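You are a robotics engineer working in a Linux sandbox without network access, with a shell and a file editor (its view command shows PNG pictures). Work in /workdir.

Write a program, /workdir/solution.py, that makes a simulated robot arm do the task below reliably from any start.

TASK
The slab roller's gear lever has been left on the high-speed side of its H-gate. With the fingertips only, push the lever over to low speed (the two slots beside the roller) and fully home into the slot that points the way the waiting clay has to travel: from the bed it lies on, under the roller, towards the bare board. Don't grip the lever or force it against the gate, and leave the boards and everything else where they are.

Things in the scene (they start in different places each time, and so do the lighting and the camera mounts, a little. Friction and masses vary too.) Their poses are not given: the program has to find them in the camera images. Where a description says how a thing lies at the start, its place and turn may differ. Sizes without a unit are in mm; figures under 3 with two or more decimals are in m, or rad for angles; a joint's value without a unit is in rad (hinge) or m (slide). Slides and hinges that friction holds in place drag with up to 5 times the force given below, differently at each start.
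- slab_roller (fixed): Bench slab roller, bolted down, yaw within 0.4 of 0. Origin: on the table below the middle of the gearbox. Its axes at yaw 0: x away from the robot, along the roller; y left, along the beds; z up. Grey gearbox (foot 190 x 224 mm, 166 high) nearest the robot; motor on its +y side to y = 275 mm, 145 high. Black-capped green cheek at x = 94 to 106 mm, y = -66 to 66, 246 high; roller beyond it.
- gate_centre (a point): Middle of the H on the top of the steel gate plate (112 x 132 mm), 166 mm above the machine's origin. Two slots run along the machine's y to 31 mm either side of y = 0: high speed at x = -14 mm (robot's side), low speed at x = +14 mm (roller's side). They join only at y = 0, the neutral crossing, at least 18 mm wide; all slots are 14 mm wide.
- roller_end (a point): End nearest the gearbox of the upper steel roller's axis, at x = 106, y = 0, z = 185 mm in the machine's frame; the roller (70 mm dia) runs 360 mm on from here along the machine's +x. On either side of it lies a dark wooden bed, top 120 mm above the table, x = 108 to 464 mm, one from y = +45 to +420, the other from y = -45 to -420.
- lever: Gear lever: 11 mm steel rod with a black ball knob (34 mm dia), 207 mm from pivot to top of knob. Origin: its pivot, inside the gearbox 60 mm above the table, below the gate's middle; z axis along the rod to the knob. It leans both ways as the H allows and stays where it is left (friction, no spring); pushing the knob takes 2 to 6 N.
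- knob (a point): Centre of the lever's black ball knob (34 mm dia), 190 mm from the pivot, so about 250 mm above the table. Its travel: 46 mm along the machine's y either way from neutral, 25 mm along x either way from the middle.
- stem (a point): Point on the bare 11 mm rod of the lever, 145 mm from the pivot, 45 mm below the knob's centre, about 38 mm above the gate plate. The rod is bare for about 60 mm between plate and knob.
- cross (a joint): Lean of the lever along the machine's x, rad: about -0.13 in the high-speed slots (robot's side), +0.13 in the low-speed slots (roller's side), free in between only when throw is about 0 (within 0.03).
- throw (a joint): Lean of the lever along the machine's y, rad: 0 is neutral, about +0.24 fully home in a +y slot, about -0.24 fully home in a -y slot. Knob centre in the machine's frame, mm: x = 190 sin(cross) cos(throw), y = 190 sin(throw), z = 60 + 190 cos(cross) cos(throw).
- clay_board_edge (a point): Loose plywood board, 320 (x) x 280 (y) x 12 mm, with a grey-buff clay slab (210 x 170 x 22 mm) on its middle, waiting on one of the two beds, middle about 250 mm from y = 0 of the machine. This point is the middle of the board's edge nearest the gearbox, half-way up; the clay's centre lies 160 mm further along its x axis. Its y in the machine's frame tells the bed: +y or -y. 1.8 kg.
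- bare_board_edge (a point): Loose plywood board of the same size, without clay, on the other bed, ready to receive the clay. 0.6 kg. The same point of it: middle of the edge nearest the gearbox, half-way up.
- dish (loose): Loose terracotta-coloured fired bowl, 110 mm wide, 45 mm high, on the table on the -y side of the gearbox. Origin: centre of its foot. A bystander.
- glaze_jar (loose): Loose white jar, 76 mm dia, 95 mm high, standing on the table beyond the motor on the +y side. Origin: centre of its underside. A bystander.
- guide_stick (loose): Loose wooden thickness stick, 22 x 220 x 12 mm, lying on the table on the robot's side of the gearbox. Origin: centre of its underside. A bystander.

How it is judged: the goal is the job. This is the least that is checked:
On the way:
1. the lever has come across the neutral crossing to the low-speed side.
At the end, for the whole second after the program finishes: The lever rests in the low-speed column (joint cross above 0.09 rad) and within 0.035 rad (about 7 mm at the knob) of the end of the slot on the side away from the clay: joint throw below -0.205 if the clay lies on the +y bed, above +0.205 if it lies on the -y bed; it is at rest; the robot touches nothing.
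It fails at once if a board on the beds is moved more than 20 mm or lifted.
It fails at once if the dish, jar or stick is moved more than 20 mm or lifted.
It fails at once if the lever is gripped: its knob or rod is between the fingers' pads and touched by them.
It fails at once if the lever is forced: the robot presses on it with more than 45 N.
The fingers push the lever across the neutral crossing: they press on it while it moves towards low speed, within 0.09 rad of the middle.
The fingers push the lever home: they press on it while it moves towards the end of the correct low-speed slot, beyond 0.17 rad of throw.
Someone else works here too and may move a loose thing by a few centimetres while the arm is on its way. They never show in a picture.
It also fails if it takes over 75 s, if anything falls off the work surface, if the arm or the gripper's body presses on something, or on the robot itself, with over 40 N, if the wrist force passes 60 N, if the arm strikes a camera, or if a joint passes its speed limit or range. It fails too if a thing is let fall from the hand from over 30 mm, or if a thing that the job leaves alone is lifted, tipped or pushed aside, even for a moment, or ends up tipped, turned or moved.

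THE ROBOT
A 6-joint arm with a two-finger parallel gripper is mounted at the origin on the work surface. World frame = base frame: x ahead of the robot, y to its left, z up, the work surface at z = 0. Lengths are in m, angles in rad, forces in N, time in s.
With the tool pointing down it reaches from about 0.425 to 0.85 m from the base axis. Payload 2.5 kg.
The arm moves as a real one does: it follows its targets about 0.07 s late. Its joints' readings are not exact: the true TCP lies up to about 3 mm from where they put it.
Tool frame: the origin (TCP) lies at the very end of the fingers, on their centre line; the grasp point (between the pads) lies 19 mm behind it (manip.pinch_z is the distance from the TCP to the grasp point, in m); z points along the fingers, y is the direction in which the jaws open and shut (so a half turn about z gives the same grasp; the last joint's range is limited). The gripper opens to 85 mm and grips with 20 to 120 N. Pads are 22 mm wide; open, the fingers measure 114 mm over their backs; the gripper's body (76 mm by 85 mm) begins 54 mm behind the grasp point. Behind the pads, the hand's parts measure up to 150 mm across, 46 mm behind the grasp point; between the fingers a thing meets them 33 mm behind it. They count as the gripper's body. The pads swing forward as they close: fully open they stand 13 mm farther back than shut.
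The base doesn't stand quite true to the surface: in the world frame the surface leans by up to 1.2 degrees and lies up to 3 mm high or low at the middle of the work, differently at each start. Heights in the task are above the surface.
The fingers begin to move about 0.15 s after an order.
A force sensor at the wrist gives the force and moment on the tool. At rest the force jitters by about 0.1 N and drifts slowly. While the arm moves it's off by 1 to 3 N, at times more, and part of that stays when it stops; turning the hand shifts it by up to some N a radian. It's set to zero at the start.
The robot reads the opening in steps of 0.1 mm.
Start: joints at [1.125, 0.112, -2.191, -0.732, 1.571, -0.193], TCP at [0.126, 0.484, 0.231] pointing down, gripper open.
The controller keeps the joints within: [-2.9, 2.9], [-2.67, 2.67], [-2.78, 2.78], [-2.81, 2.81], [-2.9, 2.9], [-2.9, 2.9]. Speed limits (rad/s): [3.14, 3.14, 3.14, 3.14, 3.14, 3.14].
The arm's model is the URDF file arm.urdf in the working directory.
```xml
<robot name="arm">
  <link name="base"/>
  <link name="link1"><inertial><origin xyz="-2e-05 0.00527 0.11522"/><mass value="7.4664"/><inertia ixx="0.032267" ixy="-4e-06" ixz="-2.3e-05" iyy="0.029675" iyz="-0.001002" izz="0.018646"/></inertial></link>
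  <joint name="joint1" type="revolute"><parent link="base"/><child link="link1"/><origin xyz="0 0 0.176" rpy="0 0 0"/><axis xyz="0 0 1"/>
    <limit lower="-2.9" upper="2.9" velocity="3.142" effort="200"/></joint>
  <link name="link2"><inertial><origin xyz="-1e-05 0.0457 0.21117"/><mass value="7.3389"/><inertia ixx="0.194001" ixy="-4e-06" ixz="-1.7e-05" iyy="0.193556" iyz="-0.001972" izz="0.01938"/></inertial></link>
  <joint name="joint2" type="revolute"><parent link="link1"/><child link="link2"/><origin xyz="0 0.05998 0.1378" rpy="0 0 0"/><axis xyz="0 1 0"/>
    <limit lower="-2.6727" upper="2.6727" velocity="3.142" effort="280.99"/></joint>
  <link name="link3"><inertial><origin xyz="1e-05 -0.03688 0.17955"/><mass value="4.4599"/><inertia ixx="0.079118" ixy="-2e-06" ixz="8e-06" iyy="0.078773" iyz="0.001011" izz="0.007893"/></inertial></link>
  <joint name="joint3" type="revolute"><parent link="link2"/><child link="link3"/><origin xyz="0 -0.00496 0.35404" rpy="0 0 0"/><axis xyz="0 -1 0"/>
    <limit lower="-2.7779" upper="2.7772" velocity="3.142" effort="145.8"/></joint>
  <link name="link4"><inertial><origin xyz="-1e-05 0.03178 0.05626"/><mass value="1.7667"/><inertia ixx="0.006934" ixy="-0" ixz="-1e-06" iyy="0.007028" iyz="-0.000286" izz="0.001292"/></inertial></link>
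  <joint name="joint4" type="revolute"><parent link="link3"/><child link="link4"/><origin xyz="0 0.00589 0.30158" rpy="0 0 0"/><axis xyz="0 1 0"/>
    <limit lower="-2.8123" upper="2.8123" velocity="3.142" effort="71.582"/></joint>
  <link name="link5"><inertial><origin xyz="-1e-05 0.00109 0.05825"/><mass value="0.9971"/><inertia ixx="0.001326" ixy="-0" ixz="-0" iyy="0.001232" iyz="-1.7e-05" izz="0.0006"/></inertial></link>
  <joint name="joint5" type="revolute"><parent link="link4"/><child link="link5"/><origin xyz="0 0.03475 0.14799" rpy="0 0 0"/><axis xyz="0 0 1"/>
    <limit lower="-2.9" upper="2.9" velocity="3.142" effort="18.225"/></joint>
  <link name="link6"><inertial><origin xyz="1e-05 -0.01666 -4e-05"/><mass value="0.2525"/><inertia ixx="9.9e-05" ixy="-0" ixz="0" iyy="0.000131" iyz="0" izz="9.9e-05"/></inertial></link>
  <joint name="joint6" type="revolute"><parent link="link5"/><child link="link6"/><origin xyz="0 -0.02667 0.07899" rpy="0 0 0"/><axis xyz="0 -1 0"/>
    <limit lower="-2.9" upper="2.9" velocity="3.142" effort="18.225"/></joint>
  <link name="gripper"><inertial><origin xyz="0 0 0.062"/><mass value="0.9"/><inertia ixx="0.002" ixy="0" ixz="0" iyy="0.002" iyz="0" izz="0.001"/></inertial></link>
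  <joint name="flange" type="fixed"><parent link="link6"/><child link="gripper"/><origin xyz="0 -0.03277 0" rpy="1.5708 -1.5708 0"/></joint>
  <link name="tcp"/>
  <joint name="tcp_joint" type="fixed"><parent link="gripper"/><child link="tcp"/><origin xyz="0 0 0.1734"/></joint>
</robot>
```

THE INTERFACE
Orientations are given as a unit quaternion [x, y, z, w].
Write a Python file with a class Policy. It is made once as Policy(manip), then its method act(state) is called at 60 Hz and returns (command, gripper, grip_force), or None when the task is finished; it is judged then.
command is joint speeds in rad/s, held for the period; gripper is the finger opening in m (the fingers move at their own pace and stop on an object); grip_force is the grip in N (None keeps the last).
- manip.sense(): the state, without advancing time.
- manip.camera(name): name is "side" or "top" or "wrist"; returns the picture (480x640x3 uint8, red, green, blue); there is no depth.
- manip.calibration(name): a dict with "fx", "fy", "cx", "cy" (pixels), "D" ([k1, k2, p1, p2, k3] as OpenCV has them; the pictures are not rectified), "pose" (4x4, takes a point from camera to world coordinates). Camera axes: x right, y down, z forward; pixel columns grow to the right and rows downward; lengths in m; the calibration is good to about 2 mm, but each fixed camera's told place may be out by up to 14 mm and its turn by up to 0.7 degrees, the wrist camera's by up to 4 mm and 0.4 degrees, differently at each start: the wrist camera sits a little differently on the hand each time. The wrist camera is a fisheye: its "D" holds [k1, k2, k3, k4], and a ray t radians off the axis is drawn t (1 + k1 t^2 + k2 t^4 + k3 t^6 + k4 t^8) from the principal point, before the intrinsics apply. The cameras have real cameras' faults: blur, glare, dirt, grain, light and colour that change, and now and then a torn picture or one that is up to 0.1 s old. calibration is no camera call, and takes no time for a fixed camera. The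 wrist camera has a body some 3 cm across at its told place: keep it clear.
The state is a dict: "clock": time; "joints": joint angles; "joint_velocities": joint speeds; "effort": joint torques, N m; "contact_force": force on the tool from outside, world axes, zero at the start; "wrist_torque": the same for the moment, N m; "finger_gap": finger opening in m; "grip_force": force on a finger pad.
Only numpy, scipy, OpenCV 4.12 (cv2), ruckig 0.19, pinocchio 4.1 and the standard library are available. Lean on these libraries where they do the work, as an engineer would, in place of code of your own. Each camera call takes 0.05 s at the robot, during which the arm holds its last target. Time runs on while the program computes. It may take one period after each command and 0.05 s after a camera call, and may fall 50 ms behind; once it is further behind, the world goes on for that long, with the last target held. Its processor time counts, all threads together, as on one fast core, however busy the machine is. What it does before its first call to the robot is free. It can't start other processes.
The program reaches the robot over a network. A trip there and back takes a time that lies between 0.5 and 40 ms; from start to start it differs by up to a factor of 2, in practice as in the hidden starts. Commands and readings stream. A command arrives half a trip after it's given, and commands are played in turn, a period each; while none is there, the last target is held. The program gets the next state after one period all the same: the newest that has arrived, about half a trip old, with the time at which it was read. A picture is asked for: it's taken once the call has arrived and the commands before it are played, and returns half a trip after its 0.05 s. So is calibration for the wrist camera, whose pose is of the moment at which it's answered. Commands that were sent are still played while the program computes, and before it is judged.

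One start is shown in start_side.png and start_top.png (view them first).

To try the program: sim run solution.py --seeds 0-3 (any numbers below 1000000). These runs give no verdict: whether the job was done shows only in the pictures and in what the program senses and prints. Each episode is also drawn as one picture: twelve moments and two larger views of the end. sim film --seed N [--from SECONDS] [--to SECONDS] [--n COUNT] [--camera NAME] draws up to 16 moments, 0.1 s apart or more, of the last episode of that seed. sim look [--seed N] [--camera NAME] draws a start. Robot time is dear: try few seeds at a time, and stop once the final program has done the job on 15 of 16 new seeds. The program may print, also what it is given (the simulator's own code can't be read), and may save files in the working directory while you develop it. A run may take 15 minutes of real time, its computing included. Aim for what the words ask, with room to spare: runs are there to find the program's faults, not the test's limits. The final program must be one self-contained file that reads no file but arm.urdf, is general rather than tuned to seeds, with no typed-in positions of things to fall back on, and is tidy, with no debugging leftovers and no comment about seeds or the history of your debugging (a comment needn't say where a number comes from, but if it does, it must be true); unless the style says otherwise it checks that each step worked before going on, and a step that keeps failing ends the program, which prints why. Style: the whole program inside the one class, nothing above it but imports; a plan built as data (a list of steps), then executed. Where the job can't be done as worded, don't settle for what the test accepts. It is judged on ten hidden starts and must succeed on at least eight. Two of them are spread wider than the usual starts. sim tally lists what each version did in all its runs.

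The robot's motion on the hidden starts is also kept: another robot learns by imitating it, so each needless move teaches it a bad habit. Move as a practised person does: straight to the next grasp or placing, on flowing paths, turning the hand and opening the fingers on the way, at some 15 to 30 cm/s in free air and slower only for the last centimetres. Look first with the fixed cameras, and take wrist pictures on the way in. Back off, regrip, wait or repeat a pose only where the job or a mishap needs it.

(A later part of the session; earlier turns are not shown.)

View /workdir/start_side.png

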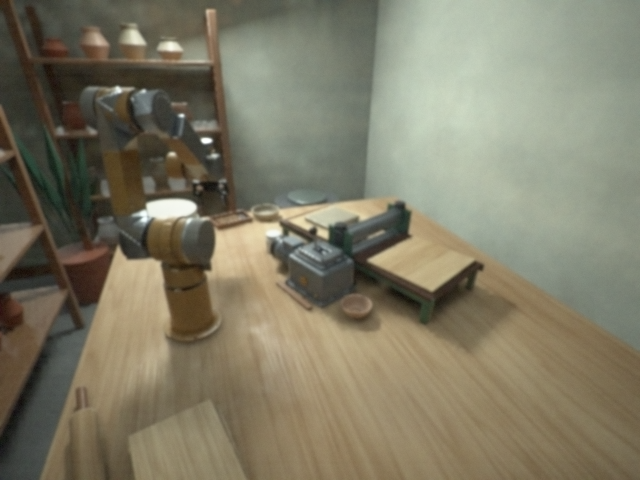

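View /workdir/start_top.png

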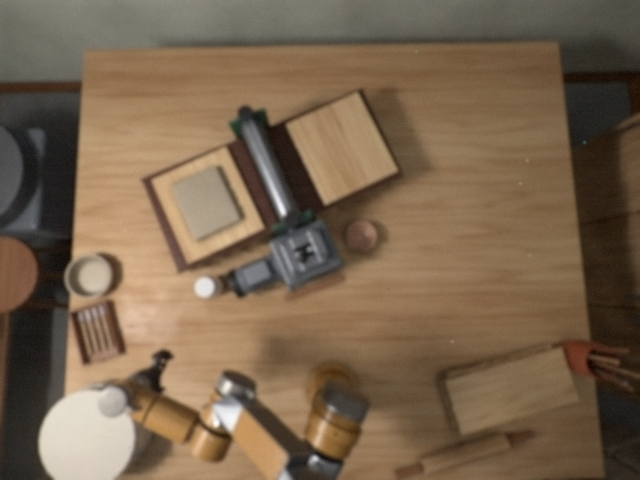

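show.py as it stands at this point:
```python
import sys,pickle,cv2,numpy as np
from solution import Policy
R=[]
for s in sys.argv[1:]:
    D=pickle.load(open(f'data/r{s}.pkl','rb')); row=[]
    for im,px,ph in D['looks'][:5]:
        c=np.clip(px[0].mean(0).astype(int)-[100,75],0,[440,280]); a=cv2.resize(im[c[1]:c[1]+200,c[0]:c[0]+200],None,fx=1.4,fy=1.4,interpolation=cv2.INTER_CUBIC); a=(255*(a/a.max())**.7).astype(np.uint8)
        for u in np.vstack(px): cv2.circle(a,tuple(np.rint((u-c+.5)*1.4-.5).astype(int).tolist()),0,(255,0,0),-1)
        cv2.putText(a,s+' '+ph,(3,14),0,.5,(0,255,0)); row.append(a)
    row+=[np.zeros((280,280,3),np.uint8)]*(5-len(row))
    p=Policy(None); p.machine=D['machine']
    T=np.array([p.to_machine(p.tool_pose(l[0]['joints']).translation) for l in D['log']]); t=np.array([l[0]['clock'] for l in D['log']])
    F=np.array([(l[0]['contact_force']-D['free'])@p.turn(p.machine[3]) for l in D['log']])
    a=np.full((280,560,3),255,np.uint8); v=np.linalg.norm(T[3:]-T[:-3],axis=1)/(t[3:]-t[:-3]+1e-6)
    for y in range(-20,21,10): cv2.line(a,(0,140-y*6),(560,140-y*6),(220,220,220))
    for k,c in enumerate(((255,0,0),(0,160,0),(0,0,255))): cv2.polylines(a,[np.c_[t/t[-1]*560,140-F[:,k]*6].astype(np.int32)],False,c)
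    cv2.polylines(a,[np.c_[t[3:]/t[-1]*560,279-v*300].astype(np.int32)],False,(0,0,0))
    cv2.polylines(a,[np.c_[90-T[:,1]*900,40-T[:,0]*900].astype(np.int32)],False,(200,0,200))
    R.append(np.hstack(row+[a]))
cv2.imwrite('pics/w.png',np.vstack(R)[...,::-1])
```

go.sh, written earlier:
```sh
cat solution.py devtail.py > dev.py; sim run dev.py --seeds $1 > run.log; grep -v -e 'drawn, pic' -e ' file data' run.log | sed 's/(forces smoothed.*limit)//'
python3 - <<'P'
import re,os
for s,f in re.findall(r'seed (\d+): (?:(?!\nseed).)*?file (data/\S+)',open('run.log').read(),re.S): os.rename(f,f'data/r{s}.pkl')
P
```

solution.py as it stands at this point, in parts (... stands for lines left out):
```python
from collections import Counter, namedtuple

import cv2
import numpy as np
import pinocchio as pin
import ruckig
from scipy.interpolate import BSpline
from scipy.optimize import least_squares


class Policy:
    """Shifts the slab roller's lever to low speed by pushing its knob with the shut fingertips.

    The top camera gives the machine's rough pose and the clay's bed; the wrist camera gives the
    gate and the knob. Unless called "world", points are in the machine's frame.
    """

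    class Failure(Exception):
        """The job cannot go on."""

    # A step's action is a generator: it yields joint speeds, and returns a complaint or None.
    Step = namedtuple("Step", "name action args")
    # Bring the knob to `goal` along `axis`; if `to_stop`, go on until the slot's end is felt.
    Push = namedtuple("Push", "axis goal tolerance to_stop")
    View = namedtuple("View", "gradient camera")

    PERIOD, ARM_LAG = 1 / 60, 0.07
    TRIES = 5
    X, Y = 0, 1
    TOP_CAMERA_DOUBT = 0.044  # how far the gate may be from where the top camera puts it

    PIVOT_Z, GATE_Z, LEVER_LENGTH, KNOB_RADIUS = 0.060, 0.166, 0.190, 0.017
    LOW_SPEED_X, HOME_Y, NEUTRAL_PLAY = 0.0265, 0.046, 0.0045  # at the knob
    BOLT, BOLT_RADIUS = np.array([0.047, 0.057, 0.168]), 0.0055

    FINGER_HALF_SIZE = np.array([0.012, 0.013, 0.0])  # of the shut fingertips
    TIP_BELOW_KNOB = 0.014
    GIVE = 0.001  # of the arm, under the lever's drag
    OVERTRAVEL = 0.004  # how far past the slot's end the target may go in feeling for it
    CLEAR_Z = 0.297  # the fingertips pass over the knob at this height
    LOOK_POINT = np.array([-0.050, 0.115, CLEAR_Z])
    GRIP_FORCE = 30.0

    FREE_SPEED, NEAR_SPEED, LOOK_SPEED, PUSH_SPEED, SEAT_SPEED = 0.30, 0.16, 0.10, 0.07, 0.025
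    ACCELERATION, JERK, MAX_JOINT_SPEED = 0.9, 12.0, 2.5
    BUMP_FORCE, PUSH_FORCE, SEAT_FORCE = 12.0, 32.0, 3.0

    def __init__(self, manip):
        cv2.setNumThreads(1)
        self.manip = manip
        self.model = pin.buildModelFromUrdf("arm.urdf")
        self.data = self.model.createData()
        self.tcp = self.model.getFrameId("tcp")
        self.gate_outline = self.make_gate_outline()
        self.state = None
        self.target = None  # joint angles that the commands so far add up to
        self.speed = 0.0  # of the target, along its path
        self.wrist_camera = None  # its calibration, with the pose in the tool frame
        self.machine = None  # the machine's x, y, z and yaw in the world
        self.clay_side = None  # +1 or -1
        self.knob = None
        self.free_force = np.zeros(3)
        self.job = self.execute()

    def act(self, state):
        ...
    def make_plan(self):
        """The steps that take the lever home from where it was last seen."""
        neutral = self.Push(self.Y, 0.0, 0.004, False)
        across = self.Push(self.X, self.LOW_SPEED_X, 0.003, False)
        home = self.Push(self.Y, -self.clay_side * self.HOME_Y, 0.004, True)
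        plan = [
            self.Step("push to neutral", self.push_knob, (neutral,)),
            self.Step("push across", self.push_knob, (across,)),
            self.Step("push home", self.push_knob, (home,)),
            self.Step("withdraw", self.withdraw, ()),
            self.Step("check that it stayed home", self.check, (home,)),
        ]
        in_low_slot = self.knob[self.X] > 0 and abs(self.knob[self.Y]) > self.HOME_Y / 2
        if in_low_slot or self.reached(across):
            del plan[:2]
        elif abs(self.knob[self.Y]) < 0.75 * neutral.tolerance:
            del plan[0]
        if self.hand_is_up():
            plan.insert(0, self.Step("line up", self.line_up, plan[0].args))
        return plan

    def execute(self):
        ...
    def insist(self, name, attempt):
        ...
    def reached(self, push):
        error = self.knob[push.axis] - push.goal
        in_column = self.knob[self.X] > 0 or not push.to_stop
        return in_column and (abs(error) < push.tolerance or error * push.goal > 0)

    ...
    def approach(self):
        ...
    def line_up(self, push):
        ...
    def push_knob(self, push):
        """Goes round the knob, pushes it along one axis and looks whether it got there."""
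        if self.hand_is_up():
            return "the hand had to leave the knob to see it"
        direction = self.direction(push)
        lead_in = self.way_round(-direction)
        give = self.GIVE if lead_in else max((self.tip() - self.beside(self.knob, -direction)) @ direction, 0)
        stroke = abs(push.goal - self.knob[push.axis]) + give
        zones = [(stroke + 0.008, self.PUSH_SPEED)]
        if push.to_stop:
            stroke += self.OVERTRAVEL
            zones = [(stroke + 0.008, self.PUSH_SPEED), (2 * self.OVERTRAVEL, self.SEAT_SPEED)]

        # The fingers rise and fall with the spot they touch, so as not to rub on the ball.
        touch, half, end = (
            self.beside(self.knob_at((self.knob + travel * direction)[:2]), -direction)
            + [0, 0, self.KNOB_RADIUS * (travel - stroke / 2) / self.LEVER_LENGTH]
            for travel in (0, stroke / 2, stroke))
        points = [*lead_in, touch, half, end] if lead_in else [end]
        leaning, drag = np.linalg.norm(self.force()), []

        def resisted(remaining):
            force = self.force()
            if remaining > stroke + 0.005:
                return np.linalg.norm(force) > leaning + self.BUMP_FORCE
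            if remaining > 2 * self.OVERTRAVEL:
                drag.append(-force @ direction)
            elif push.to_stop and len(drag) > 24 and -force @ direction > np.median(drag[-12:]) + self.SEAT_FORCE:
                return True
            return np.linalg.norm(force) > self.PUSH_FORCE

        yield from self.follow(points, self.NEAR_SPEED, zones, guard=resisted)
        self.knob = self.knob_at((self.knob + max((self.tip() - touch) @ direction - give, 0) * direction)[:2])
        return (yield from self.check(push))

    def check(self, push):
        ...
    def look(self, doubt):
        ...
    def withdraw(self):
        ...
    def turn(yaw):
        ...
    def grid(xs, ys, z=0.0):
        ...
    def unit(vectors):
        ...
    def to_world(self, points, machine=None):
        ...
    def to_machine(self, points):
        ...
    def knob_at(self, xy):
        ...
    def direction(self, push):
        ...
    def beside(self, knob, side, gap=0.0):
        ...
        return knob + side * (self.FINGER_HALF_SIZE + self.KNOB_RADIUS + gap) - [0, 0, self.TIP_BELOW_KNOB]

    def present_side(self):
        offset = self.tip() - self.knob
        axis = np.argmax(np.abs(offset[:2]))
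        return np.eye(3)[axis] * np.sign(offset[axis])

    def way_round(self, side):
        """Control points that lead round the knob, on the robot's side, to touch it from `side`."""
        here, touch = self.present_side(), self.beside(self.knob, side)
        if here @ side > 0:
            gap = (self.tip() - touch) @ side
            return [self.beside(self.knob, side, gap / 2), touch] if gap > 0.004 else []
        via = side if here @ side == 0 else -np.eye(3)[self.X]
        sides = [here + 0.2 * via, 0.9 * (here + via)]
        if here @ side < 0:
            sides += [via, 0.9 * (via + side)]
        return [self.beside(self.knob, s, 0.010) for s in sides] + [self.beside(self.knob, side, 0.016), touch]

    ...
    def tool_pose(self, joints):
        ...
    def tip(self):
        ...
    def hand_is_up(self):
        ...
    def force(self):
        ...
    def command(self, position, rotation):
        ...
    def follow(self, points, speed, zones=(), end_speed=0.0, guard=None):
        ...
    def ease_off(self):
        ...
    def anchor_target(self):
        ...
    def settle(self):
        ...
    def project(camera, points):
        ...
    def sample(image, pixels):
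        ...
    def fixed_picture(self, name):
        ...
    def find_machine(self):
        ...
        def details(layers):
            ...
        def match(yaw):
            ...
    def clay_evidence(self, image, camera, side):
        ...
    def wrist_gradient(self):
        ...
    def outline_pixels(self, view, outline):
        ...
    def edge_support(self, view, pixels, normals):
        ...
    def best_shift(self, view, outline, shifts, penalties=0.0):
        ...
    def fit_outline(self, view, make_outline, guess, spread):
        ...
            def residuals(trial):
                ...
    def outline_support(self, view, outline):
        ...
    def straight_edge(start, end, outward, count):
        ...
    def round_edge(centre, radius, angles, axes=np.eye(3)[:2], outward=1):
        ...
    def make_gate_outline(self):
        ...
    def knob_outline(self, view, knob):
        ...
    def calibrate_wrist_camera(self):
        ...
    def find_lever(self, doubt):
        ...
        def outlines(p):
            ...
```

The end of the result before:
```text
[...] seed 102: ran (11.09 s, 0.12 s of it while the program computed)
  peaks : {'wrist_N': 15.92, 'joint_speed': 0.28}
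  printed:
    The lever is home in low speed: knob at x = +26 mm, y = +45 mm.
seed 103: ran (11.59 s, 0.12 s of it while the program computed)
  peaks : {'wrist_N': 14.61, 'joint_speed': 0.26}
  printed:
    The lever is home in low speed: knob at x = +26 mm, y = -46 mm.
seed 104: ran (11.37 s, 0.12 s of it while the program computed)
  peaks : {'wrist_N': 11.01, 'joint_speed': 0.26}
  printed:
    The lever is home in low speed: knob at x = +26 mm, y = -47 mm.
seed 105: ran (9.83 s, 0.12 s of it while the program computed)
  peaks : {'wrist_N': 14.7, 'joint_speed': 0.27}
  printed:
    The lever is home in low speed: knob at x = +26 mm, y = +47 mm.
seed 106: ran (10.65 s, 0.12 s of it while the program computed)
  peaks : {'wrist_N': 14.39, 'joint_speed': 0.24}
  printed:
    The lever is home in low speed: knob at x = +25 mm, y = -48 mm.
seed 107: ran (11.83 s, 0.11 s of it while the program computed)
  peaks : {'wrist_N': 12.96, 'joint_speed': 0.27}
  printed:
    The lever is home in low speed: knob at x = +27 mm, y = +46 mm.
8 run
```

```bash
cd /workdir; bash go.sh 101; cat > tr.py <<'E'
import sys,pickle,numpy as np
from solution import Policy
np.set_printoptions(precision=1,suppress=True,linewidth=200)
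for s in sys.argv[1:]:
    D=pickle.load(open(f'data/r{s}.pkl','rb')); p=Policy(None); p.machine=D['machine']; L=D['log']
    F=np.array([(l[0]['contact_force']-D['free'])@p.turn(p.machine[3]) for l in L]); k=np.linalg.norm(F,axis=1).argmax(); print('seed',s)
    for i in range(k-40,k+14,2): l=L[i]; print('%.2f'%l[0]['clock'],l[2],'cmd',1000*p.to_machine(p.tool_pose(l[1]).translation),'act',1000*p.to_machine(p.tool_pose(l[0]['joints']).translation),'F',F[i],round(l[0]['grip_force'],1))
E
python3 tr.py 101 5; python3 show.py 101
```

View /workdir/pics/w.png

```text
seed 101: ran (10.23 s, 0.12 s of it while the program computed)
  peaks : {'wrist_N': 32.26, 'joint_speed': 0.22}
  printed:
    top [548. -44.   0.  80.] clay -1.0 [0.02, 0.42, 0.02, 0.25, 0.63] cam [5.5 0.2 0.3]
    2.61 approach   M [556.6 -40.2  -2.1  77.4] knob [-25.2  13.7] tip-knob [-33.9  98.2  54.4] cmd-tip [-0.  -0.2 -3.1] [0.69, 0.74] F [ 2.2 -1.  -0. ] pk 3.7
    3.54 lineup     M [556.2 -39.5  -1.   79.9] knob [-25.8  14.2] tip-knob [  1.3  49.7 -14.5] cmd-tip [-0.3 -2.8 -0.5] [0.7, 0.61] F [ 2.1 -0.7 -0.1] pk 3.5
    4.33 push1+0    M [556.3 -39.3   0.5  79.4] knob [-25.7   1.6] tip-knob [ -0.7  29.5 -14.1] cmd-tip [ 0.5 -2.3 -0.7] [0.75, 0.47] F [-3.5  5.9  2. ] pk 9.9
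    6.10 push0+26   M [556.2 -40.1  -0.3  80.5] knob [27.   1.7] tip-knob [-30.    0.  -11.2] cmd-tip [1.6 0.6 0.3] [0.57, 0.56] F [-27.8   2.9  17.8] pk 33.2
       guard [  0.2 -10.3   2.4]
    8.00 push1+46   M [555.7 -39.8  -1.7  77.3] knob [25.2 46.4] tip-knob [  1.7 -30.9  -9.9] cmd-tip [ 0.4 -0.  -0.2] [0.47, 0.53] F [ 3.5 -8.  -1.2] pk 33.2
    8.84 withdraw   M [555.3 -39.8  -1.8  78.6] knob [25.7 46.9] tip-knob [  0.9 -46.   54.5] cmd-tip [ 1.  -1.5  0.2] [0.73, 0.82] F [-0.   0.3  0. ] pk 8.8
    The lever is home in low speed: knob at x = +26 mm, y = +47 mm.
1 run
seed 101
5.43 push0+26 cmd [-34.9   2.  237. ] act [-42.9   1.8 236.1] F [-7.6 -1.   3.4] 3.6
5.47 push0+26 cmd [-32.6   2.  237.2] act [-40.6   1.8 236.5] F [-7.7 -1.3  3.3] 3.5
5.50 push0+26 cmd [-30.2   2.  237.4] act [-38.2   1.8 236.9] F [-7.  -1.1  3. ] 3.4
5.53 push0+26 cmd [-27.9   2.  237.6] act [-35.9   1.8 237.2] F [-6.9 -1.5  2.9] 3.4
5.57 push0+26 cmd [-25.6   2.  237.8] act [-33.5   1.7 237.5] F [-6.5 -1.3  3.7] 3.3
5.60 push0+26 cmd [-23.2   2.  237.9] act [-31.1   1.7 237.8] F [-6.8 -1.3  3.7] 3.3
5.63 push0+26 cmd [-20.9   2.  238. ] act [-28.8   1.7 238. ] F [-6.6 -0.7  4.1] 3.3
5.67 push0+26 cmd [-18.6   2.  238.2] act [-26.4   1.7 238.2] F [-6.7 -0.6  3.9] 3.2
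5.70 push0+26 cmd [-16.3   2.  238.3] act [-24.1   1.7 238.3] F [-6.7 -0.4  4. ] 3.1
5.73 push0+26 cmd [-13.9   2.  238.4] act [-21.8   1.7 238.4] F [-6.3 -0.4  4.2] 3.1
5.77 push0+26 cmd [-11.6   2.  238.4] act [-19.5   1.7 238.5] F [-6.1 -0.7  3.9] 3.1
5.80 push0+26 cmd [ -9.3   2.  238.5] act [-17.1   1.7 238.6] F [-6.2 -0.8  4.2] 3.0
5.83 push0+26 cmd [ -6.9   2.  238.6] act [-14.8   1.7 238.7] F [-5.9 -0.8  3.4] 3.0
5.87 push0+26 cmd [ -4.6   2.  238.6] act [-12.5   1.7 238.7] F [-5.9 -1.3  3.6] 2.9
5.90 push0+26 cmd [ -2.5   2.  238.7] act [-10.1   1.7 238.8] F [-6.  -1.7  3.9] 2.9
5.93 push0+26 cmd [ -1.1   2.  238.7] act [ -7.9   1.7 238.7] F [-6.9 -2.2  4. ] 2.8
5.97 push0+26 cmd [ -0.5   2.  238.7] act [ -5.6   1.7 238.7] F [-7.1 -1.8  3.3] 2.8
6.00 push0+26 cmd [ -0.4   2.  238.7] act [ -3.5   1.6 238.7] F [-5.6 -1.6  2.8] 2.7
6.03 push0+26 cmd [ -0.4   2.  238.7] act [ -2.2   1.5 238.5] F [-19.2   2.1  13.2] 10.0
6.07 push0+26 cmd [ -0.4   2.  238.7] act [ -2.    1.4 238.4] F [-26.1   2.7  15.9] 12.8
6.10 push1+46 cmd [ -0.4   2.  238.7] act [ -2.    1.4 238.4] F [-27.8   2.8  17.8] 13.8
6.22 push1+46 cmd [ -0.6   1.9 238.6] act [ -2.    1.4 238.4] F [-27.1   2.5  17.3] 13.3
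6.25 push1+46 cmd [ -1.3   1.3 238.4] act [ -2.    1.4 238.4] F [-27.1   2.5  17.3] 13.3
6.28 push1+46 cmd [ -2.6   0.  238. ] act [ -2.    1.4 238.4] F [-27.    2.5  17.2] 13.3
6.32 push1+46 cmd [ -4.5  -2.1 237.5] act [ -2.    1.4 238.4] F [-27.1   2.6  17.3] 13.3
6.35 push1+46 cmd [ -6.6  -5.2 236.8] act [ -2.1   1.5 238.4] F [-22.    2.7  16.6] 11.0
6.38 push1+46 cmd [ -8.4  -9.6 236.1] act [ -2.5   1.3 238.2] F [-7.7  2.2  6.2] 3.9
seed 5
7.57 push1-46 cmd [ 24.7  27.  231.8] act [ 24.9  36.2 232.3] F [0.6 0.5 0.2] 0.0
7.60 push1-46 cmd [ 24.7  24.7 231.7] act [ 24.6  33.5 232. ] F [ 0.2 -0.3 -0.2] 0.0
7.63 push1-46 cmd [ 24.7  22.3 231.7] act [ 24.4  31.3 231.5] F [0.2 0.4 0.2] 0.0
7.67 push1-46 cmd [ 24.7  20.  231.7] act [ 24.1  29.2 230.7] F [1.6 0.6 0.5] 2.5
7.70 push1-46 cmd [ 24.7  17.7 231.7] act [ 24.1  28.4 231. ] F [ 1.7  6.1 -1.2] 2.8
7.73 push1-46 cmd [ 24.7  15.3 231.8] act [ 24.   26.4 231.1] F [ 1.9  7.2 -0.3] 3.1
7.77 push1-46 cmd [ 24.7  13.  231.7] act [ 24.1  24.  231.2] F [0.7 6.8 1. ] 3.1
7.80 push1-46 cmd [ 24.7  10.7 231.7] act [ 24.1  21.7 231.3] F [0.8 6.4 1. ] 3.0
7.83 push1-46 cmd [ 24.6   8.3 231.6] act [ 24.1  19.4 231.4] F [ 0.6  6.4 -0.2] 3.0
7.87 push1-46 cmd [ 24.6   6.  231.5] act [ 24.1  17.  231.4] F [0.6 5.9 0.4] 2.9
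7.90 push1-46 cmd [ 24.6   3.7 231.3] act [ 24.1  14.7 231.4] F [1.  6.6 0.6] 2.9
7.93 push1-46 cmd [ 24.6   1.4 231.2] act [ 24.1  12.4 231.4] F [0.8 6.2 0.4] 2.9
7.97 push1-46 cmd [ 24.6  -1.  231. ] act [ 24.1  10.  231.3] F [0.5 6.6 1.1] 2.9
8.00 push1-46 cmd [ 24.6  -3.3 230.8] act [ 24.1   7.7 231.3] F [0.1 6.4 0.8] 2.9
8.03 push1-46 cmd [ 24.6  -5.6 230.6] act [ 24.1   5.4 231.1] F [-0.2  6.7  1.3] 3.1
8.07 push1-46 cmd [ 24.6  -7.9 230.4] act [ 24.1   3.7 231.1] F [1.6 9.5 0.6] 4.8
8.10 push1-46 cmd [ 24.6 -10.  230.2] act [ 24.    2.5 231.2] F [ 3.8 13.6 -1.7] 6.4
8.13 push1-46 cmd [ 24.6 -11.4 230. ] act [ 24.    1.1 231.2] F [ 6.1 16.9 -3.3] 8.0
8.17 push1-46 cmd [ 24.6 -12.4 229.9] act [ 23.9  -0.3 231.2] F [ 8.2 19.1 -4.8] 9.5
8.20 push1-46 cmd [ 24.   -1.7 231.1] act [ 24.   -1.7 231.1] F [11.  21.8 -7.5] 10.6
8.23 push1-46 cmd [ 24.   -1.7 231.1] act [ 24.1  -3.3 231. ] F [14.  23.  -9.8] 10.6
8.27 push1-46 cmd [ 24.   -1.7 231.1] act [ 24.1  -6.1 230.6] F [ 5.5 12.7 -4.1] 5.8
8.30 push1-46 cmd [ 24.   -1.7 231.1] act [ 24.2  -8.7 230. ] F [ 1.2 -1.7 -0.3] 0.6
8.33 push1-46 cmd [ 24.   -1.7 231.1] act [ 23.8  -6.5 229.8] F [ 1.   0.2 -0.4] 0.0
8.55 push1-46 cmd [ 24.   -1.9 231.1] act [ 23.8  -2.1 230.6] F [ 0.5  0.4 -0.1] 0.0
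8.58 push1-46 cmd [ 24.2  -2.5 231.1] act [ 23.9  -2.  230.5] F [ 0.5  0.6 -0.1] 0.0
8.62 push1-46 cmd [ 24.5  -3.9 231.2] act [ 23.9  -1.9 230.5] F [ 0.3  0.7 -0.2] 0.0
```

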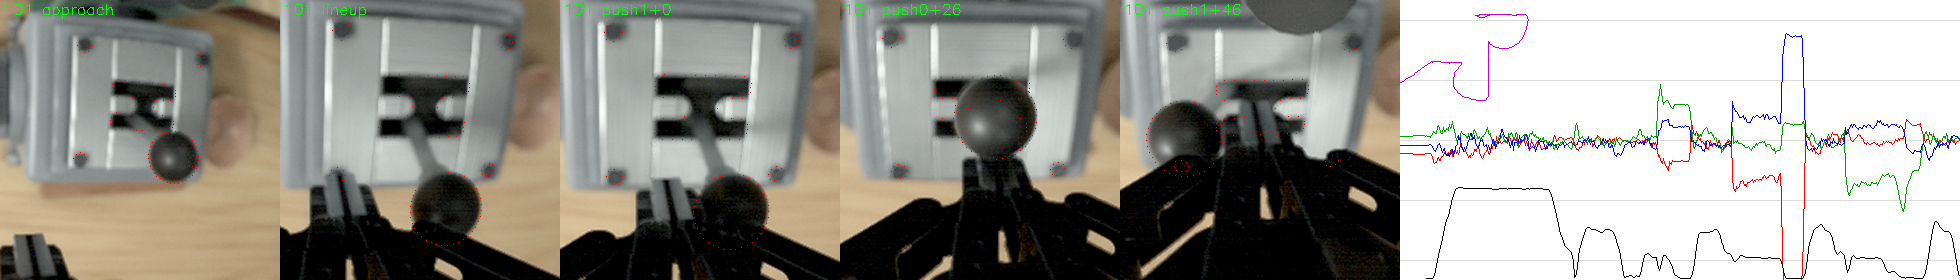

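```bash
cd /workdir; python3 - <<'E'
s=open('solution.py').read()
def rep(a,b):
    global s
    assert s.count(a)==1,a; s=s.replace(a,b)
def between(a,b,new):
    global s
    i=s.index(a); j=s.index(b,i); s=s[:i]+new+s[j:]
rep('Counter, namedtuple','Counter, defaultdict, namedtuple')
rep("The top camera gives the machine's rough pose","The fixed cameras give the machine's rough pose")
between('    # Bring the knob','    View =','''    # Bring the knob to `goal` along `axis`, aiming `overtravel` beyond it. Where the gate is near,
    # the last `creep` of the way is taken at `creep_speed` and ends as soon as the gate is felt.
    Push = namedtuple("Push", "axis goal tolerance overtravel creep creep_speed", defaults=(0.0, 0.0, 0.0))
''')
rep('0.0265, 0.046','0.0258, 0.046')
between('    GIVE =','    CLEAR_Z','')
rep(', PUSH_SPEED, SEAT_SPEED = 0.30, 0.16, 0.10, 0.07, 0.025',', PUSH_SPEED = 0.30, 0.16, 0.10, 0.07')
between('        neutral = self.Push','        plan = [','''        neutral = self.Push(self.Y, 0.0, tolerance=0.0035, overtravel=0.001)
        across = self.Push(self.X, self.LOW_SPEED_X, tolerance=0.0015, creep=0.003, creep_speed=0.012)
        home = self.Push(self.Y, -self.clay_side * self.HOME_Y, tolerance=0.004, overtravel=0.004,
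                         creep=0.008, creep_speed=0.02)
''')
rep('0.75 * neutral','0.85 * neutral')
rep('self.knob[self.X] > 0 or not push.to_stop','push.goal == 0 or self.knob[self.X] > 0')
rep('''        self.job =''','''        self.drag = defaultdict(list)  # the forces felt in moving the lever, by push
        self.job =''')
between('        give = self.GIVE','    def check','''        # Fingers already at the knob go on from where they are.
        extra = push.overtravel if lead_in else (self.tip() - self.beside(self.knob, -direction)) @ direction
        stroke = abs(push.goal - self.knob[push.axis]) + extra
        touch, half, end = self.stroke_points(direction, stroke)
        points = [*lead_in, touch, half, end] if lead_in else [end]
        zones = [(stroke + 0.008, self.PUSH_SPEED)]
        if push.creep:
            zones.append((push.creep, push.creep_speed))
        leaning, drag = np.linalg.norm(self.force()), self.drag[push]

        def resisted(remaining):
            force = self.force()
            if remaining > stroke + 0.005:
                return np.linalg.norm(force) > leaning + self.BUMP_FORCE
            allowance = self.SEAT_FORCE
            if remaining > push.creep:
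                allowance = self.BUMP_FORCE
                drag.append(-force @ direction)
            usual = max(np.median(drag), np.median(drag[-12:])) if len(drag) > 24 else np.inf
            return -force @ direction > usual + allowance or np.linalg.norm(force) > self.PUSH_FORCE

        yield from self.follow(points, self.NEAR_SPEED, zones, guard=resisted)
        self.knob = self.knob_at((self.knob + max((self.tip() - touch) @ direction - extra, 0) * direction)[:2])
        return (yield from self.check(push))

''')
rep('''    def way_round''','''    def stroke_points(self, direction, stroke):
        """The TCP at the start, middle and end of a push.

        It rises and falls with the spot touched, so as not to rub on the ball, and along the
        low-speed slots it leads the knob to their middle.
        """
        points = []
        for travel in (0, stroke / 2, stroke):
            knob = self.knob + travel * direction
            if travel and direction[self.Y] and knob[self.X] > 0:
                knob[self.X] = self.LOW_SPEED_X
            roll = self.KNOB_RADIUS * (travel - stroke / 2) / self.LEVER_LENGTH
            points.append(self.beside(self.knob_at(knob[:2]), -direction) + [0, 0, roll])
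        return points

    def way_round''')
open('solution.py','w').write(s)
E
sed -i "s/o.getvalue()!='The lever is home in low speed.\\\\n'/not o.getvalue().startswith('The lever')/" fuzz.py; python3 fuzz.py; for s in 101 4-5 12; do bash go.sh $s; done; python3 show.py 101 4 5 12
```

View /workdir/pics/w.png

```text
0 [-0.89 -0.7  -2.61 -0.76  1.57 -1.37] [ 1.12  0.74 -0.98 -0.15  1.57  1.06] 1.8225676810253917 0.00742633491363557 6.633333333333315 10.433333333333431
seed 101: ran (10.48 s, 0.12 s of it while the program computed)
  peaks : {'wrist_N': 11.24, 'joint_speed': 0.22}
  printed:
    top [548. -44.   0.  80.] clay -1.0 [0.02, 0.42, 0.02, 0.25, 0.63] cam [5.5 0.2 0.3]
    2.61 approach   M [556.6 -40.2  -2.1  77.4] knob [-25.2  13.7] tip-knob [-33.9  98.2  54.4] cmd-tip [-0.  -0.2 -3.1] [0.69, 0.74] F [ 2.2 -1.  -0. ] pk 3.7
    3.54 lineup     M [556.2 -39.5  -1.   79.9] knob [-25.8  14.2] tip-knob [  1.3  49.7 -14.5] cmd-tip [-0.3 -2.8 -0.5] [0.7, 0.61] F [ 2.1 -0.7 -0.1] pk 3.5
    4.33 push1+0    M [556.3 -39.3   0.5  79.4] knob [-25.7   1.6] tip-knob [ -0.7  29.5 -14.1] cmd-tip [ 0.5 -2.3 -0.7] [0.75, 0.47] F [-3.5  5.9  2. ] pk 9.9
    6.28 push0+26   M [556.4 -40.1  -0.1  80.9] knob [26.5  1.9] tip-knob [-30.6   0.3 -11.2] cmd-tip [0.9 0.2 0.2] [0.57, 0.57] F [-6.  -1.8  2.1] pk 9.8
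       guard [ 4.2 -9.1 -0.2]
    8.25 push1+46   M [555.9 -39.8  -1.4  77.9] knob [24.8 46.4] tip-knob [  0.9 -30.8  -9.7] cmd-tip [ 0.5 -0.  -0.2] [0.48, 0.52] F [ 4.7 -7.  -1.2] pk 11.8
    9.09 withdraw   M [555.4 -39.8  -1.5  78.7] knob [25.3 46.9] tip-knob [  0.3 -45.9  54.5] cmd-tip [ 1.1 -1.4  0.2] [0.73, 0.82] F [-0.2  0.2 -0.2] pk 8.5
    The lever is home in low speed: knob at x = +25 mm, y = +47 mm.
1 run
seed 4: ran (9.44 s, 0.12 s of it while the program computed)
  peaks : {'wrist_N': 16.15, 'joint_speed': 0.29}
  printed:
    top [ 488.   16.    0. -350.] clay -1.0 [0.03, 0.37, 0.01, 0.26, 0.77] cam [ 0.3 -0.   0. ]
    2.42 approach   M [ 499.6   11.9   -3.6 -329.2] knob [-23.1  -1. ] tip-knob [-37.1 117.7  53.3] cmd-tip [ 0.3 -0.5 -1.3] [0.64, 0.78] F [ 0.2  2.4 -0. ] pk 4.5
    3.67 lineup     M [ 499.2   12.8   -2.8 -330.1] knob [-23.5  -0.4] tip-knob [-47.8   0.6 -13.8] cmd-tip [ 1.9 -2.1 -1. ] [0.64, 0.68] F [-0.4  2.9 -1. ] pk 5.2
    5.17 push0+26   M [ 499.2   12.    -1.9 -326.4] knob [24.6  0.2] tip-knob [-28.3   0.6 -14.2] cmd-tip [ 0.2 -0.3  1.4] [0.5, 0.46] F [-4.6 -1.1  1.7] pk 10.0
    7.17 push1+46   M [ 499.6   13.    -1.9 -330.4] knob [25.  44.7] tip-knob [  2.3 -30.6 -13.7] cmd-tip [-1.6  4.9  0.4] [0.43, 0.45] F [  6.1 -12.4   0.8] pk 17.5
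    8.04 withdraw   M [ 498.8   12.9   -2.1 -327. ] knob [25.9 46. ] tip-knob [ -0.3 -41.9  52.5] cmd-tip [ 0.8 -0.8  2.1] [0.68, 0.74] F [ 0.3 -0.1  0.1] pk 13.9
    The lever is home in low speed: knob at x = +26 mm, y = +46 mm.
seed 5: ran (11.67 s, 0.12 s of it while the program computed)
  peaks : {'wrist_N': 26.13, 'joint_speed': 0.41}
  printed:
    top [ 434.  160.    0. -190.] clay 1.0 [0.23, 0.01, 0.06, 0.06, 0.71] cam [-1.6 -0.7  0.1]
    1.97 approach   M [ 437.4  151.8   -3.9 -167.3] knob [-23.3 -26.7] tip-knob [-29.1 151.   55.7] cmd-tip [ 0.3 -0.7 -1.5] [0.7, 0.68] F [ 2.1 -1.1  0.5] pk 3.8
    3.84 lineup     M [ 438.2  152.9   -2.1 -169.2] knob [-23.2 -24.8] tip-knob [ -1.9 -48.9 -15. ] cmd-tip [ 1.4 -2.2 -1. ] [0.73, 0.62] F [ 1.7 -0.9 -1.1] pk 4.3
    4.81 push1+0    M [ 438.1  152.7   -1.6 -169.5] knob [-23.6   0.8] tip-knob [  1.2 -30.4 -13.6] cmd-tip [-0.7  0.8  0.3] [0.73, 0.46] F [-2.8 -5.3  3.9] pk 12.3
    6.74 push0+26   M [ 438.1  152.6   -1.3 -166.9] knob [24.6  1. ] tip-knob [-28.5   0.3 -13.6] cmd-tip [ 0.6 -0.5  1.3] [0.55, 0.52] F [-4.8 -0.   1.6] pk 10.6
       guard [13.3 23.9 -9.5]
    8.37 push1-46   M [ 439.1  150.7   -0.2 -166.9] knob [ 24.3 -39.9] tip-knob [ -1.6  39.  -14.6] cmd-tip [0.9 1.1 0.9] [0.52, 0.47] F [ 1.5 -5.3 -1. ] pk 29.8
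    8.37 push1-46   M [ 438.5  152.1    0.2 -161.6] knob [ 24.4 -38.8] tip-knob [ -0.6  36.9 -15.2] cmd-tip [0.7 0.7 1. ] [0.56, 0.49] F [ 1.5 -5.3 -1. ] pk 0.0
    push home: the knob is 7 mm from its goal
    9.35 push1-46   M [ 439.3  152.4    0.7 -169.2] knob [ 25.2 -45.9] tip-knob [ -0.6  28.8 -15.7] cmd-tip [ 0.6 -3.1  0.5] [0.56, 0.3] F [-1.8  8.6  3. ] pk 9.1
    10.25 withdraw   M [ 438.4  153.    -0.7 -167.9] knob [ 25.8 -46.8] tip-knob [ 0.1 41.3 54.3] cmd-tip [0.3 0.8 1.7] [0.72, 0.6] F [ 0.  -0.2  0.1] pk 9.5
    The lever is home in low speed: knob at x = +26 mm, y = -47 mm.
2 run
seed 12: ran (9.93 s, 0.12 s of it while the program computed)
  peaks : {'wrist_N': 13.83, 'joint_speed': 0.47}
  printed:
    top [ 452.  238.    0. -260.] clay -1.0 [0.07, 0.34, 0.05, 0.33, 0.53] cam [ 2.   0.4 -0.2]
    1.92 approach   M [ 447.5  224.7    0.3 -252.9] knob [-24.5  12.5] tip-knob [-23.3 118.9  52.3] cmd-tip [-0.4 -2.  -3.5] [0.68, 0.68] F [-0.1  1.1 -0.4] pk 3.2
    2.94 lineup     M [ 446.8  224.3   -0.4 -258.6] knob [-24.4  12.7] tip-knob [ -2.8  49.4 -12. ] cmd-tip [ 2.9 -1.1 -1.3] [0.7, 0.56] F [-0.1  0.9 -0.9] pk 4.3
    3.74 push1+0    M [ 447.8  224.6    2.6 -258.1] knob [-24.5   1.3] tip-knob [ -0.8  28.3 -15.8] cmd-tip [ 0.1 -1.2 -0.6] [0.73, 0.46] F [ 1.1  4.2 -3.6] pk 7.9
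    5.69 push0+26   M [ 447.7  223.8    1.  -256.9] knob [26.4  1. ] tip-knob [-30.3   2.2 -10.4] cmd-tip [ 0.5 -1.2  0.3] [0.56, 0.59] F [-4.9  1.6  1.1] pk 10.5
       guard [ 1.6 -8.8  4.2]
    7.65 push1+46   M [ 447.3  223.9    0.9 -255.2] knob [25.4 46.8] tip-knob [  2.8 -30.3 -12.5] cmd-tip [-0.4 -0.5  0.4] [0.48, 0.54] F [ -2.7 -11.7   8.2] pk 15.9
    8.53 withdraw   M [ 447.   224.6    0.5 -256.3] knob [25.8 47.1] tip-knob [  1.5 -47.   54.1] cmd-tip [ 0.9 -0.6  1. ] [0.73, 0.84] F [-0.   0.1  0.6] pk 14.5
    The lever is home in low speed: knob at x = +26 mm, y = +47 mm.
1 run
```

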